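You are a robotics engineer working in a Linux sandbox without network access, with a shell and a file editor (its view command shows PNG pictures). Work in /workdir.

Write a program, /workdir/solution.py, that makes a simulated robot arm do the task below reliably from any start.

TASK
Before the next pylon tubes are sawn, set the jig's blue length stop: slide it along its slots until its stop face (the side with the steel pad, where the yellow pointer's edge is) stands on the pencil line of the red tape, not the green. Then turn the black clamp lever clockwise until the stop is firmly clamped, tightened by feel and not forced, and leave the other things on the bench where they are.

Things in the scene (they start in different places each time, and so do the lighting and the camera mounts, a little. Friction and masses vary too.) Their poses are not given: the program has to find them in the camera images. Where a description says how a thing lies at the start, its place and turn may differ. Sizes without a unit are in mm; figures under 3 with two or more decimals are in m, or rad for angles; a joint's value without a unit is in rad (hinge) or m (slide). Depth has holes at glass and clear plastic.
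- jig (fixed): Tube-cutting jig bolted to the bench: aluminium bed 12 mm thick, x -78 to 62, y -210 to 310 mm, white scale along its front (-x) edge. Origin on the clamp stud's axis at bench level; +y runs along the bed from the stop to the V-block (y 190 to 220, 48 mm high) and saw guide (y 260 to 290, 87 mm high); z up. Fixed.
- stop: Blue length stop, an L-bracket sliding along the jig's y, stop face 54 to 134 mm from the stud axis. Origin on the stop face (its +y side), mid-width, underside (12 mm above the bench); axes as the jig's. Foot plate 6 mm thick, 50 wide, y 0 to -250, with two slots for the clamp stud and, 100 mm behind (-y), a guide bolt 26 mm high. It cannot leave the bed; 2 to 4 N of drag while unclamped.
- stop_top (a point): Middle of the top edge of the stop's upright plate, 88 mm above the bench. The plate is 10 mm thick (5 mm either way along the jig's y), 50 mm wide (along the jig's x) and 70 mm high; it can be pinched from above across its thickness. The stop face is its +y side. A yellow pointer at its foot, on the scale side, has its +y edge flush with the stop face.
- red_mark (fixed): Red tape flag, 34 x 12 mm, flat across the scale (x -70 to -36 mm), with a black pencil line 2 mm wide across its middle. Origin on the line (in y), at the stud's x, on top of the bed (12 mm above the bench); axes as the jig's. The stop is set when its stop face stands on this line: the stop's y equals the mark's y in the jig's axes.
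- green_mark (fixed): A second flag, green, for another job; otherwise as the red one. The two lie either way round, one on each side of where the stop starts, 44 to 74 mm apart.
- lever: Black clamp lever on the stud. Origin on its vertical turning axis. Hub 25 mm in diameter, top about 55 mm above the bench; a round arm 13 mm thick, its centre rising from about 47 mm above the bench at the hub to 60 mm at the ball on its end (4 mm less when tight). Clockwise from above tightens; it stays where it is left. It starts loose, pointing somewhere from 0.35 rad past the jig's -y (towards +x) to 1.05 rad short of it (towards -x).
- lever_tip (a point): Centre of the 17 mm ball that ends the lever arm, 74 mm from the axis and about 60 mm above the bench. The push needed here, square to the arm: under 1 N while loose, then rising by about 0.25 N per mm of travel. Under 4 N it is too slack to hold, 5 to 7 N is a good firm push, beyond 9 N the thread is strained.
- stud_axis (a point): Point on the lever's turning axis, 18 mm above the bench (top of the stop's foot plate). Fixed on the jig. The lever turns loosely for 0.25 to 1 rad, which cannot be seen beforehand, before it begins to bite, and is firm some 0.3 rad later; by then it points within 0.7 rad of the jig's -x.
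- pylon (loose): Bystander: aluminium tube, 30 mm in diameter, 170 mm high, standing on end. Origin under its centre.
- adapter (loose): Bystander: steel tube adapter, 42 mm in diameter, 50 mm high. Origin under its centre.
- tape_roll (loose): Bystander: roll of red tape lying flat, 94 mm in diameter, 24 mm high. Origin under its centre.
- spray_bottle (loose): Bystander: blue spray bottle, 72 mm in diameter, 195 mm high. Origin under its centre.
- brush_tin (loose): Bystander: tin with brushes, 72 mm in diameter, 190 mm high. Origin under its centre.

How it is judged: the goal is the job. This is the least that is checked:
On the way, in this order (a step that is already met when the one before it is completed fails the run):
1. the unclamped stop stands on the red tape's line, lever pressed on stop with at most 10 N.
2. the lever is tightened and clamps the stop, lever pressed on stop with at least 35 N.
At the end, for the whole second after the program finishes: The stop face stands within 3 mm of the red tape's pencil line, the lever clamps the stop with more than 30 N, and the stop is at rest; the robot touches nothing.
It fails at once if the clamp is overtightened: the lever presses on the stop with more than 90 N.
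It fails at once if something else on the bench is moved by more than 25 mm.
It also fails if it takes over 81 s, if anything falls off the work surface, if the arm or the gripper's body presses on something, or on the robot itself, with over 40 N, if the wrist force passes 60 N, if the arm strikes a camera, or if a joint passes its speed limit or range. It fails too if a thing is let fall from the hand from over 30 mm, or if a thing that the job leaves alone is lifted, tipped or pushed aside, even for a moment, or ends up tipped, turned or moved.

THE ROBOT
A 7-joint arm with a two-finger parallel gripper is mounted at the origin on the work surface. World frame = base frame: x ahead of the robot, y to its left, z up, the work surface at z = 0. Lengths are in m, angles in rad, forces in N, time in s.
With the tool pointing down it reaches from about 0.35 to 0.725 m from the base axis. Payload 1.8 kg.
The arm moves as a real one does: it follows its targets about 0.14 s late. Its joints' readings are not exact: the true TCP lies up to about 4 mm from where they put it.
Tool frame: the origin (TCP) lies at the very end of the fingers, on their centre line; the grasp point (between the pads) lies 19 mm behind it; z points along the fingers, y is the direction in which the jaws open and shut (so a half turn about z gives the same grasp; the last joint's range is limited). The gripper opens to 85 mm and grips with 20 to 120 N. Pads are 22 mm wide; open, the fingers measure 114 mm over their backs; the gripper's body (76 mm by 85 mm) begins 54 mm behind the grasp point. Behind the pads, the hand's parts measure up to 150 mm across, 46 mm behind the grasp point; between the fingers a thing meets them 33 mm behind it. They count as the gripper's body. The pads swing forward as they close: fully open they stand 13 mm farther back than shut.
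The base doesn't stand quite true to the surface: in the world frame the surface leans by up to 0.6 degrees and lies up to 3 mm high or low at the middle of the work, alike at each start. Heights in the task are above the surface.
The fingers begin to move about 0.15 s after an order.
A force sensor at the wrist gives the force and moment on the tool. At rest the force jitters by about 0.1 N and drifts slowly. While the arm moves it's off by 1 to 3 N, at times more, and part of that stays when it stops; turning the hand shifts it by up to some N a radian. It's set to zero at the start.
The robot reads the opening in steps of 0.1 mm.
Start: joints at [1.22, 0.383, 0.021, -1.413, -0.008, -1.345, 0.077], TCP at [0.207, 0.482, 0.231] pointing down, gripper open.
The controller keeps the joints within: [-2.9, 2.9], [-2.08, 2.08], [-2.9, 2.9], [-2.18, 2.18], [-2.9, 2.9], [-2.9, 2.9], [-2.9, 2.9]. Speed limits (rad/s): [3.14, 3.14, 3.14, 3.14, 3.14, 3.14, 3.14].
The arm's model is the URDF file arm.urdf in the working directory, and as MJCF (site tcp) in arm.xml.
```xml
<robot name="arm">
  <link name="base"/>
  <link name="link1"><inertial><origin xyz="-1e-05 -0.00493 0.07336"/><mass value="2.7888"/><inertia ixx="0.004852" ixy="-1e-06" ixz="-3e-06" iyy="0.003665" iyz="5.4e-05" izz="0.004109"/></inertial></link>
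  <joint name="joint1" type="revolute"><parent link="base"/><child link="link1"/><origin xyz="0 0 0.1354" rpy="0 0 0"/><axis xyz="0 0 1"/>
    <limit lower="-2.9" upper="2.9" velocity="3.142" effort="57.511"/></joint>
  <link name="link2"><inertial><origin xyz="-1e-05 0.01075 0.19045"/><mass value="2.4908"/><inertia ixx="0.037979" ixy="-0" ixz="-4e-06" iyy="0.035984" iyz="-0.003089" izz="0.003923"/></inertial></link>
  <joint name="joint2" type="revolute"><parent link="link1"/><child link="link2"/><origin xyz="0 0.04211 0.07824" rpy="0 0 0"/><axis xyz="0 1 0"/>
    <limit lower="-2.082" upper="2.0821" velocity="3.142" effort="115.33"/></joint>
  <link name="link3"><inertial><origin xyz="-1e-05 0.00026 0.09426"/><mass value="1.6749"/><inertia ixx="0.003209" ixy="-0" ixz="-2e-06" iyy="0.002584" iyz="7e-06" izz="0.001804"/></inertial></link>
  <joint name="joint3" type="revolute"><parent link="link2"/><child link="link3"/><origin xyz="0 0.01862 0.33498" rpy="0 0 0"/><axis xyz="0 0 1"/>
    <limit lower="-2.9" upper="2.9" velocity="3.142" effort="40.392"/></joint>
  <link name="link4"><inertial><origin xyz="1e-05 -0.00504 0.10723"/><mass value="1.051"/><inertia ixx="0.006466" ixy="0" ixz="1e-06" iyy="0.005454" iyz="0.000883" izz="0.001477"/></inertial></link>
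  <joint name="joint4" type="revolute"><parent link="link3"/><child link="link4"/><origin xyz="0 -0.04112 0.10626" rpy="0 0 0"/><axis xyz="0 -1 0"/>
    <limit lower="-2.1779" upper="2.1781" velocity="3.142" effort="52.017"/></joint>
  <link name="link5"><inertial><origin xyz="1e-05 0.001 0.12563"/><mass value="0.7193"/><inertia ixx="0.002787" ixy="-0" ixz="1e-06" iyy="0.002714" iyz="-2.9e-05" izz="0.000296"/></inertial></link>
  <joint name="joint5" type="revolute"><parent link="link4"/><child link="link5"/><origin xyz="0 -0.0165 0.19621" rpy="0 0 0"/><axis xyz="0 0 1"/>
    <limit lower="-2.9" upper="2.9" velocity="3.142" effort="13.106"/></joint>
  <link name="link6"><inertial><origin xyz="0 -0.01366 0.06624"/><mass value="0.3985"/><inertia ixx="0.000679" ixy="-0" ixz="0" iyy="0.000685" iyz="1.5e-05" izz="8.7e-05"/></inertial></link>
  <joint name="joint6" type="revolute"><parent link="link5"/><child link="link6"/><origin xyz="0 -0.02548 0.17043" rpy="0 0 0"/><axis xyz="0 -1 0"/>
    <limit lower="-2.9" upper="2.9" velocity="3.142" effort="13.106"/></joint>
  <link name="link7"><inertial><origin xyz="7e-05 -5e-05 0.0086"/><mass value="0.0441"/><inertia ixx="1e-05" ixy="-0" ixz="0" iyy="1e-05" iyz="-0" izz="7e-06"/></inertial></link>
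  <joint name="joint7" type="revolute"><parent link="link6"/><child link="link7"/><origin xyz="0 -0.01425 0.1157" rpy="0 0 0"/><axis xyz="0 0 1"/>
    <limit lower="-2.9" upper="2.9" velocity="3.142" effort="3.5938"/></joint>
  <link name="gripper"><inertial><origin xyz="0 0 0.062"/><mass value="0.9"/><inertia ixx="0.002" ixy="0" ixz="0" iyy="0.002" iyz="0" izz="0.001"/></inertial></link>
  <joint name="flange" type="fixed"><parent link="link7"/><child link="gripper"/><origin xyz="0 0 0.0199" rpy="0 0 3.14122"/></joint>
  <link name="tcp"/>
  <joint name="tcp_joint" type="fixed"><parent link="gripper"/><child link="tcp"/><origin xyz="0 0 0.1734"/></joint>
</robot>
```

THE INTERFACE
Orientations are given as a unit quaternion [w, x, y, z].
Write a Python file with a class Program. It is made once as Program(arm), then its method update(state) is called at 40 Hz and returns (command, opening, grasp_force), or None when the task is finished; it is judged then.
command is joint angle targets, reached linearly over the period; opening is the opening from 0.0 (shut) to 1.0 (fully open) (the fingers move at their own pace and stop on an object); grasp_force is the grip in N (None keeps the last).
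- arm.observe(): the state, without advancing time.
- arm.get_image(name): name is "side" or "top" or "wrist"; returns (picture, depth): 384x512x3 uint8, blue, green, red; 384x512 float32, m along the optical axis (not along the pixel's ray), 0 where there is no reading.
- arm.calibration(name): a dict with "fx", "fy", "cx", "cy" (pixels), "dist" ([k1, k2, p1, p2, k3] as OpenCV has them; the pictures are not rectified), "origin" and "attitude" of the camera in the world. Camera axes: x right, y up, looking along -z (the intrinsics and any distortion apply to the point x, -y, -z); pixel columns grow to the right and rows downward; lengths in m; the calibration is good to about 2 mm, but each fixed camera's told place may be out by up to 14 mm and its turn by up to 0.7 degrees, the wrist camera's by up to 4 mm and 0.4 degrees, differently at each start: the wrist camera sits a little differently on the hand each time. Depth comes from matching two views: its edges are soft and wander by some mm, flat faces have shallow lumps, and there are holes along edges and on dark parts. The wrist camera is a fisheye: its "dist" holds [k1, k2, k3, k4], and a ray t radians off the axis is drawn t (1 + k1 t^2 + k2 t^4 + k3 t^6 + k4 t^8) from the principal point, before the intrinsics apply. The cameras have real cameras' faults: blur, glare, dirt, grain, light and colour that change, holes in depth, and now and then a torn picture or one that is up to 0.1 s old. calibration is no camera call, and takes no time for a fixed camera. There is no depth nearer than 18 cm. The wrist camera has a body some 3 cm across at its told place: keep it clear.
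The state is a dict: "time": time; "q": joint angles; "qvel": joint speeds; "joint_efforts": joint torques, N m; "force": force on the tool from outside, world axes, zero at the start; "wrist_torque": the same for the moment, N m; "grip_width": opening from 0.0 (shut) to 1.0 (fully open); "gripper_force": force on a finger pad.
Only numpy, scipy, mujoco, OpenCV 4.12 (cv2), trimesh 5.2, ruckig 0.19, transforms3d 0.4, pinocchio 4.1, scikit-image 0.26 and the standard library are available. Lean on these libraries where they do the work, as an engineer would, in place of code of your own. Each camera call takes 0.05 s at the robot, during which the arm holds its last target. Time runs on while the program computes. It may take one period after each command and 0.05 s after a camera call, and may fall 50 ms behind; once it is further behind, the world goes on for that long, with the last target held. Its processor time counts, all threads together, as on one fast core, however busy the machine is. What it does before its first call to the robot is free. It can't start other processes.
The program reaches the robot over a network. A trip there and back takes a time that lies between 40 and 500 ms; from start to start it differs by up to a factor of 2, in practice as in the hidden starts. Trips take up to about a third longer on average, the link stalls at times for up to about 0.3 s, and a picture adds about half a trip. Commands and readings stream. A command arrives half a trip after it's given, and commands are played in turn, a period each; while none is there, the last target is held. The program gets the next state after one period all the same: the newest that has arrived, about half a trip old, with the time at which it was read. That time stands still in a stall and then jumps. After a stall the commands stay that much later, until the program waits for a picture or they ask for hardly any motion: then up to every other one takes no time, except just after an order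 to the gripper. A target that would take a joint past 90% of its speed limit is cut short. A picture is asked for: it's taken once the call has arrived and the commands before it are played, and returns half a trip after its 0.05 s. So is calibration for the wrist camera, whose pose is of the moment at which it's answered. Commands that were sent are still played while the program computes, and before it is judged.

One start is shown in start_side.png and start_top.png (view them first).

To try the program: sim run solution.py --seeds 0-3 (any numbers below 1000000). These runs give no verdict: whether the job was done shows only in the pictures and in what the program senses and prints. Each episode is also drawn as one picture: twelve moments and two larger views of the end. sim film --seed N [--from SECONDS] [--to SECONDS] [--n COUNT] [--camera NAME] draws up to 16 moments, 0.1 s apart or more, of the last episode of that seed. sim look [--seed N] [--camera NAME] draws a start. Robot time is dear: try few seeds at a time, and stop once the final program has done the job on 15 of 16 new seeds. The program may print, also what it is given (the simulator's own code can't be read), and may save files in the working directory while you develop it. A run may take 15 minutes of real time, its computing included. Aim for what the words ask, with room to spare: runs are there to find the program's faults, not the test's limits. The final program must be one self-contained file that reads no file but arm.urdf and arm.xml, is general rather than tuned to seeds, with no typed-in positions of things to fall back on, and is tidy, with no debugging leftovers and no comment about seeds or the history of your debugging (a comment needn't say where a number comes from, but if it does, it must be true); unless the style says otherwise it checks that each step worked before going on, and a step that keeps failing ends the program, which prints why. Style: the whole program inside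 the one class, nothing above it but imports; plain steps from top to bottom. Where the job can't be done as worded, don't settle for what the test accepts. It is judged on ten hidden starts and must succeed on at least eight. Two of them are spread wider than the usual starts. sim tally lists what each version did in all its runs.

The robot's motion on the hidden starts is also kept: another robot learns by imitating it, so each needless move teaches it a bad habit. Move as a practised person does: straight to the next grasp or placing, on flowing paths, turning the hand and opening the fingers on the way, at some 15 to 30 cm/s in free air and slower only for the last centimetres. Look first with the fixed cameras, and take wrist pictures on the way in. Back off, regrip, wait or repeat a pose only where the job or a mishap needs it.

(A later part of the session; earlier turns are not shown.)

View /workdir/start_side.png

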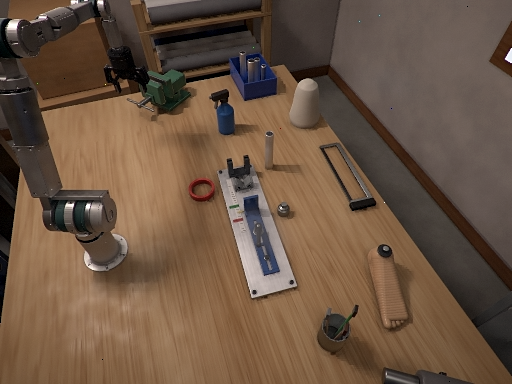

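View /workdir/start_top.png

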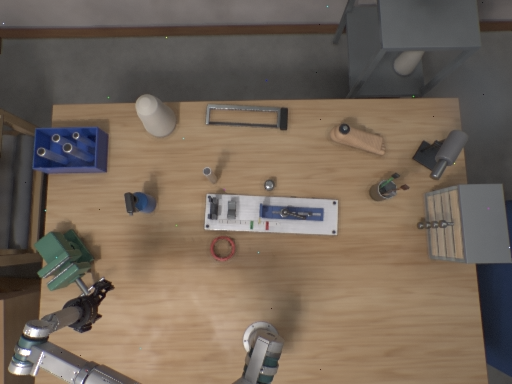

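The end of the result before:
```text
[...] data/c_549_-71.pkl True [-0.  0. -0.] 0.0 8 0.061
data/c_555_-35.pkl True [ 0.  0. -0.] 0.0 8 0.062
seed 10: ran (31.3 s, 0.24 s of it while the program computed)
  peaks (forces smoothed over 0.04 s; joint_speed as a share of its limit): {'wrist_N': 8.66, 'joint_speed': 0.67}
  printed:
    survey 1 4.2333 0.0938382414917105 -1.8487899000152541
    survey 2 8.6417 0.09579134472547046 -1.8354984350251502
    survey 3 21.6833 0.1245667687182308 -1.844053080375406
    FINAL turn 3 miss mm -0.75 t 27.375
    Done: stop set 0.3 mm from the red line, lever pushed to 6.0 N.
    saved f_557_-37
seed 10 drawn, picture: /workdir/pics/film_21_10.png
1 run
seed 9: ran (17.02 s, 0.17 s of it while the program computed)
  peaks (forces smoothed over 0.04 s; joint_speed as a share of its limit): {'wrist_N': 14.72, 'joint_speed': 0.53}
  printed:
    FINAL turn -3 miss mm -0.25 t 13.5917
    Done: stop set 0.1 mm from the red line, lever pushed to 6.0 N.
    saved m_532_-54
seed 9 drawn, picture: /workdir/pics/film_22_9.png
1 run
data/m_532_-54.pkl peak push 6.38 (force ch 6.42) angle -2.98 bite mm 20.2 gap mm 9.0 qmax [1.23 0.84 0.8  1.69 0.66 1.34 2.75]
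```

```bash
cd /workdir; sim run solution.py --seeds 1000-1007
```

```text
seed 1000: ran (14.98 s, 0.12 s of it while the program computed)
  peaks (forces smoothed over 0.04 s; joint_speed as a share of its limit): {'wrist_N': 11.44, 'joint_speed': 0.47}
  printed:
    Done: stop set 0.1 mm from the red line, lever pushed to 6.0 N.
seed 1001: ran (14.99 s, 0.12 s of it while the program computed)
  peaks (forces smoothed over 0.04 s; joint_speed as a share of its limit): {'wrist_N': 9.52, 'joint_speed': 0.64}
  printed:
    Done: stop set 0.2 mm from the red line, lever pushed to 6.0 N.
seed 1002: ran (14.47 s, 0.13 s of it while the program computed)
  peaks (forces smoothed over 0.04 s; joint_speed as a share of its limit): {'wrist_N': 8.62, 'joint_speed': 0.67}
  printed:
    Done: stop set 0.2 mm from the red line, lever pushed to 6.2 N.
seed 1003: ran (14.0 s, 0.13 s of it while the program computed)
  peaks (forces smoothed over 0.04 s; joint_speed as a share of its limit): {'wrist_N': 10.09, 'joint_speed': 0.48}
  printed:
    Done: stop set 0.2 mm from the red line, lever pushed to 6.0 N.
seed 1004: ran (15.36 s, 0.12 s of it while the program computed)
  peaks (forces smoothed over 0.04 s; joint_speed as a share of its limit): {'wrist_N': 8.43, 'joint_speed': 0.44}
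  printed:
    Done: stop set 0.6 mm from the red line, lever pushed to 6.0 N.
seed 1005: ran (14.8 s, 0.12 s of it while the program computed)
  peaks (forces smoothed over 0.04 s; joint_speed as a share of its limit): {'wrist_N': 11.01, 'joint_speed': 0.53}
  printed:
    Done: stop set 0.2 mm from the red line, lever pushed to 6.0 N.
seed 1006: ran (14.32 s, 0.07 s of it while the program computed)
  peaks (forces smoothed over 0.04 s; joint_speed as a share of its limit): {'wrist_N': 12.15, 'joint_speed': 0.49}
  printed:
    Done: stop set 0.3 mm from the red line, lever pushed to 6.0 N.
seed 1007: ran (14.97 s, 0.18 s of it while the program computed)
  peaks (forces smoothed over 0.04 s; joint_speed as a share of its limit): {'wrist_N': 10.05, 'joint_speed': 0.45}
  printed:
    Done: stop set 0.3 mm from the red line, lever pushed to 6.0 N.
seed 1000 drawn, picture: /workdir/pics/film_30_1000.png
seed 1001 drawn, picture: /workdir/pics/film_30_1001.png
seed 1002 drawn, picture: /workdir/pics/film_30_1002.png
seed 1003 drawn, picture: /workdir/pics/film_30_1003.png
seed 1004 drawn, picture: /workdir/pics/film_30_1004.png
seed 1005 drawn, picture: /workdir/pics/film_30_1005.png
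seed 1006 drawn, picture: /workdir/pics/film_30_1006.png
seed 1007 drawn, picture: /workdir/pics/film_30_1007.png
8 run
```

```bash
cd /workdir; cat > dev/ends.py <<'E'
import sys,glob,cv2,numpy as np
I=[cv2.imread(glob.glob(f'pics/film_*_{s}.png')[-1])[675:,:600] for s in range(int(sys.argv[1]),int(sys.argv[1])+8)]
I=[cv2.resize(i[20:300,80:520],None,fx=1.7,fy=1.7,interpolation=cv2.INTER_CUBIC) for i in I]
cv2.imwrite('pics/a.png',np.vstack([np.hstack(I[k:k+2]) for k in range(0,8,2)]))
E
python dev/ends.py 1000
```

View /workdir/pics/a.png

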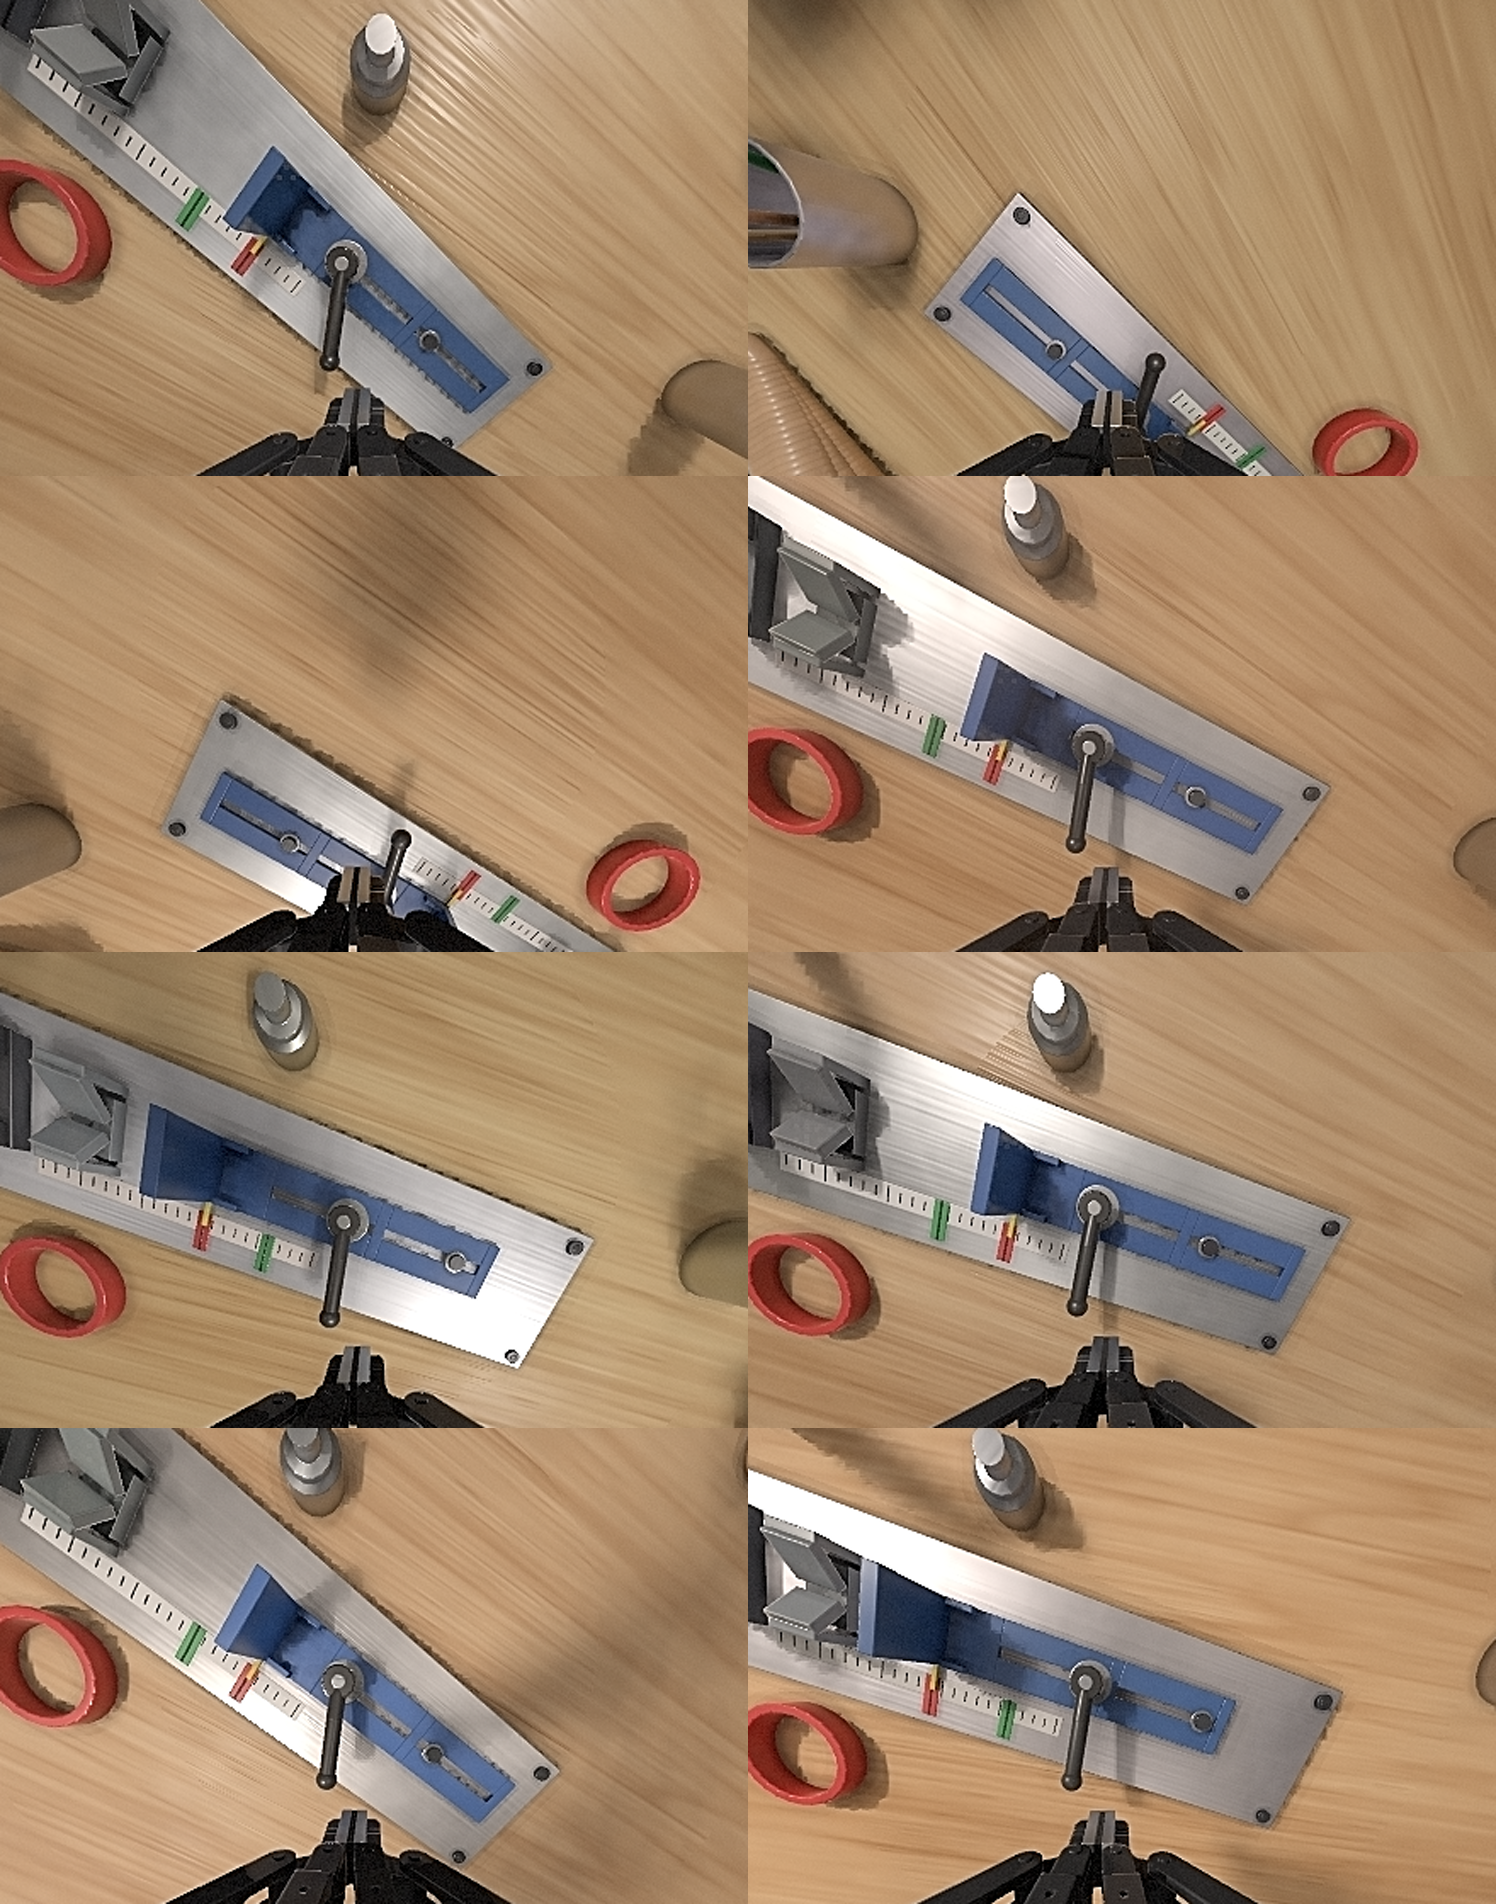

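```bash
cd /workdir; sim run solution.py --seeds 2000-2007 | grep -v drawn; python dev/ends.py 2000; sim tally
```

View /workdir/pics/a.png

```text
seed 2000: ran (13.77 s, 0.07 s of it while the program computed)
  peaks (forces smoothed over 0.04 s; joint_speed as a share of its limit): {'wrist_N': 8.67, 'joint_speed': 0.54}
  printed:
    Done: stop set 0.4 mm from the red line, lever pushed to 6.0 N.
seed 2001: ran (14.22 s, 0.1 s of it while the program computed)
  peaks (forces smoothed over 0.04 s; joint_speed as a share of its limit): {'wrist_N': 8.61, 'joint_speed': 0.64}
  printed:
    Done: stop set 0.6 mm from the red line, lever pushed to 6.0 N.
seed 2002: ran (15.1 s, 0.07 s of it while the program computed)
  peaks (forces smoothed over 0.04 s; joint_speed as a share of its limit): {'wrist_N': 8.38, 'joint_speed': 0.41}
  printed:
    Done: stop set 0.6 mm from the red line, lever pushed to 6.0 N.
seed 2003: ran (13.98 s, 0.12 s of it while the program computed)
  peaks (forces smoothed over 0.04 s; joint_speed as a share of its limit): {'wrist_N': 8.64, 'joint_speed': 0.52}
  printed:
    Done: stop set 0.2 mm from the red line, lever pushed to 6.0 N.
seed 2004: ran (14.72 s, 0.07 s of it while the program computed)
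  peaks (forces smoothed over 0.04 s; joint_speed as a share of its limit): {'wrist_N': 8.47, 'joint_speed': 0.44}
  printed:
    Done: stop set 1.1 mm from the red line, lever pushed to 6.1 N.
seed 2005: ran (15.01 s, 0.13 s of it while the program computed)
  peaks (forces smoothed over 0.04 s; joint_speed as a share of its limit): {'wrist_N': 9.29, 'joint_speed': 0.54}
  printed:
    Done: stop set 0.1 mm from the red line, lever pushed to 6.0 N.
seed 2006: ran (16.17 s, 0.07 s of it while the program computed)
  peaks (forces smoothed over 0.04 s; joint_speed as a share of its limit): {'wrist_N': 8.61, 'joint_speed': 0.42}
  printed:
    Done: stop set 0.2 mm from the red line, lever pushed to 6.1 N.
seed 2007: ran (14.77 s, 0.12 s of it while the program computed)
  peaks (forces smoothed over 0.04 s; joint_speed as a share of its limit): {'wrist_N': 9.0, 'joint_speed': 0.57}
  printed:
    Done: stop set 0.5 mm from the red line, lever pushed to 6.0 N.
8 run
version 1, dev/grab.py: 4 runs, on seeds 0-3; peak wrist force 0 N, highest fall 0 mm, largest shift of a thing to be left alone 0 mm
version 2, dev/e1.py: 2 runs, on seeds 0-1; peak wrist force 1 N, highest fall 0 mm, largest shift of a thing to be left alone 0 mm
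version 3, dev/logged.py: 2 runs, on seeds 0-1; peak wrist force 11 N, highest fall 0 mm, largest shift of a thing to be left alone 0 mm
version 4, dev/logged.py: 6 runs, on seeds 1-6; peak wrist force 12 N, highest fall 0 mm, largest shift of a thing to be left alone 0 mm
version 5, dev/logged.py: 6 runs, on seeds 7-12; peak wrist force 13 N, highest fall 0 mm, largest shift of a thing to be left alone 0 mm
version 6, dev/fault1.py: 1 runs, on seeds 10; peak wrist force 9 N, highest fall 0 mm, largest shift of a thing to be left alone 0 mm
version 7, dev/fault2.py: 1 runs, on seeds 9; peak wrist force 15 N, highest fall 0 mm, largest shift of a thing to be left alone 0 mm
version 8, solution.py as it stands: 16 runs, on seeds 1000-1007,2000-2007; peak wrist force 12 N, highest fall 0 mm, largest shift of a thing to be left alone 0 mm
```

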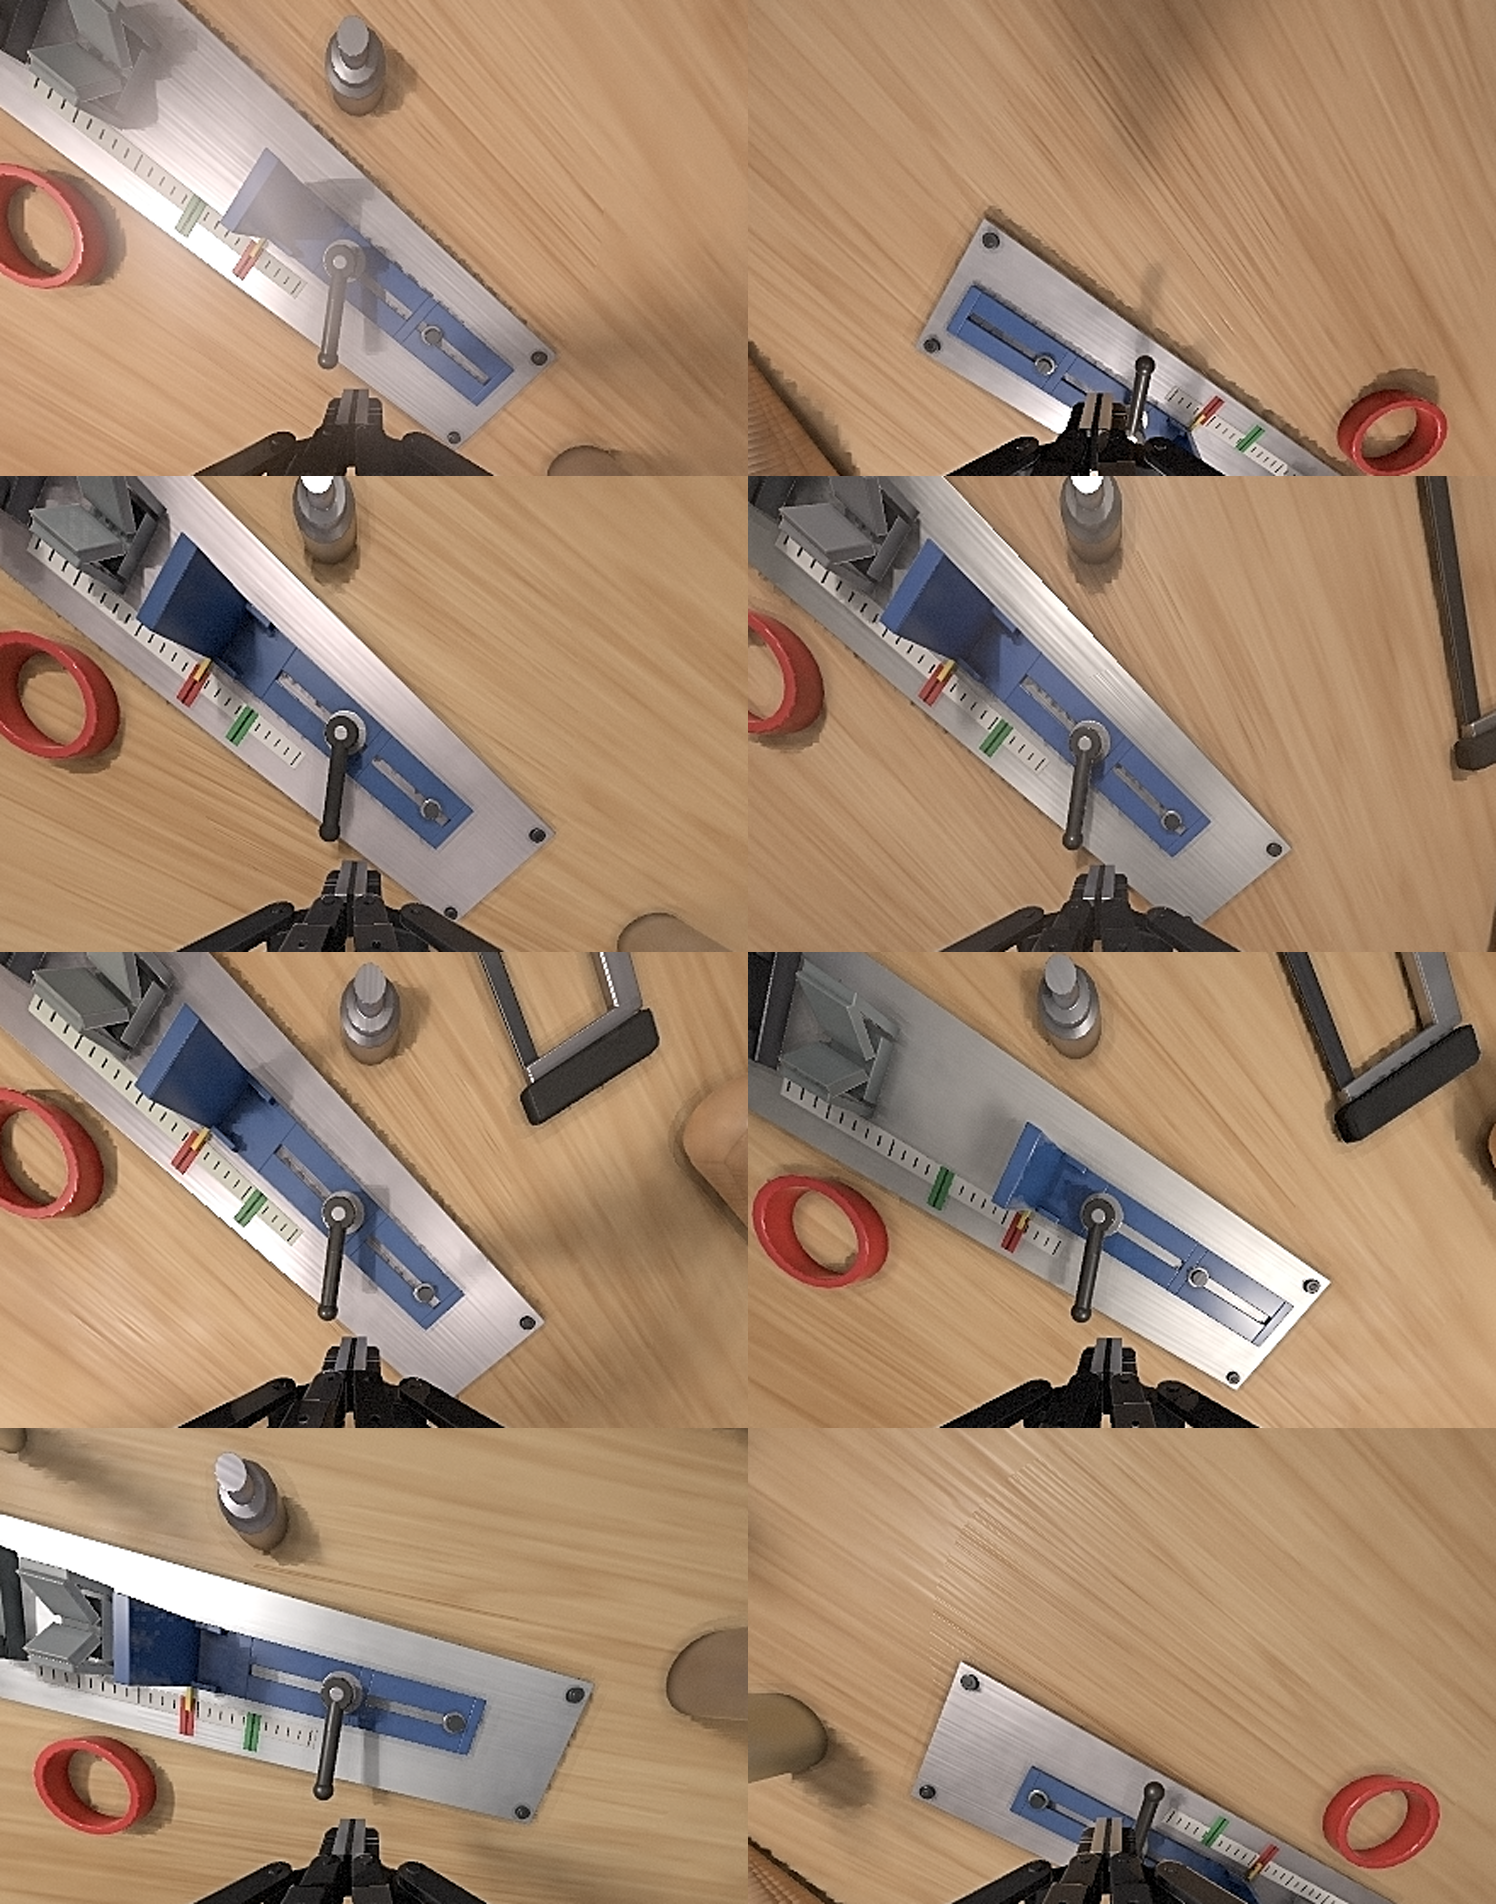

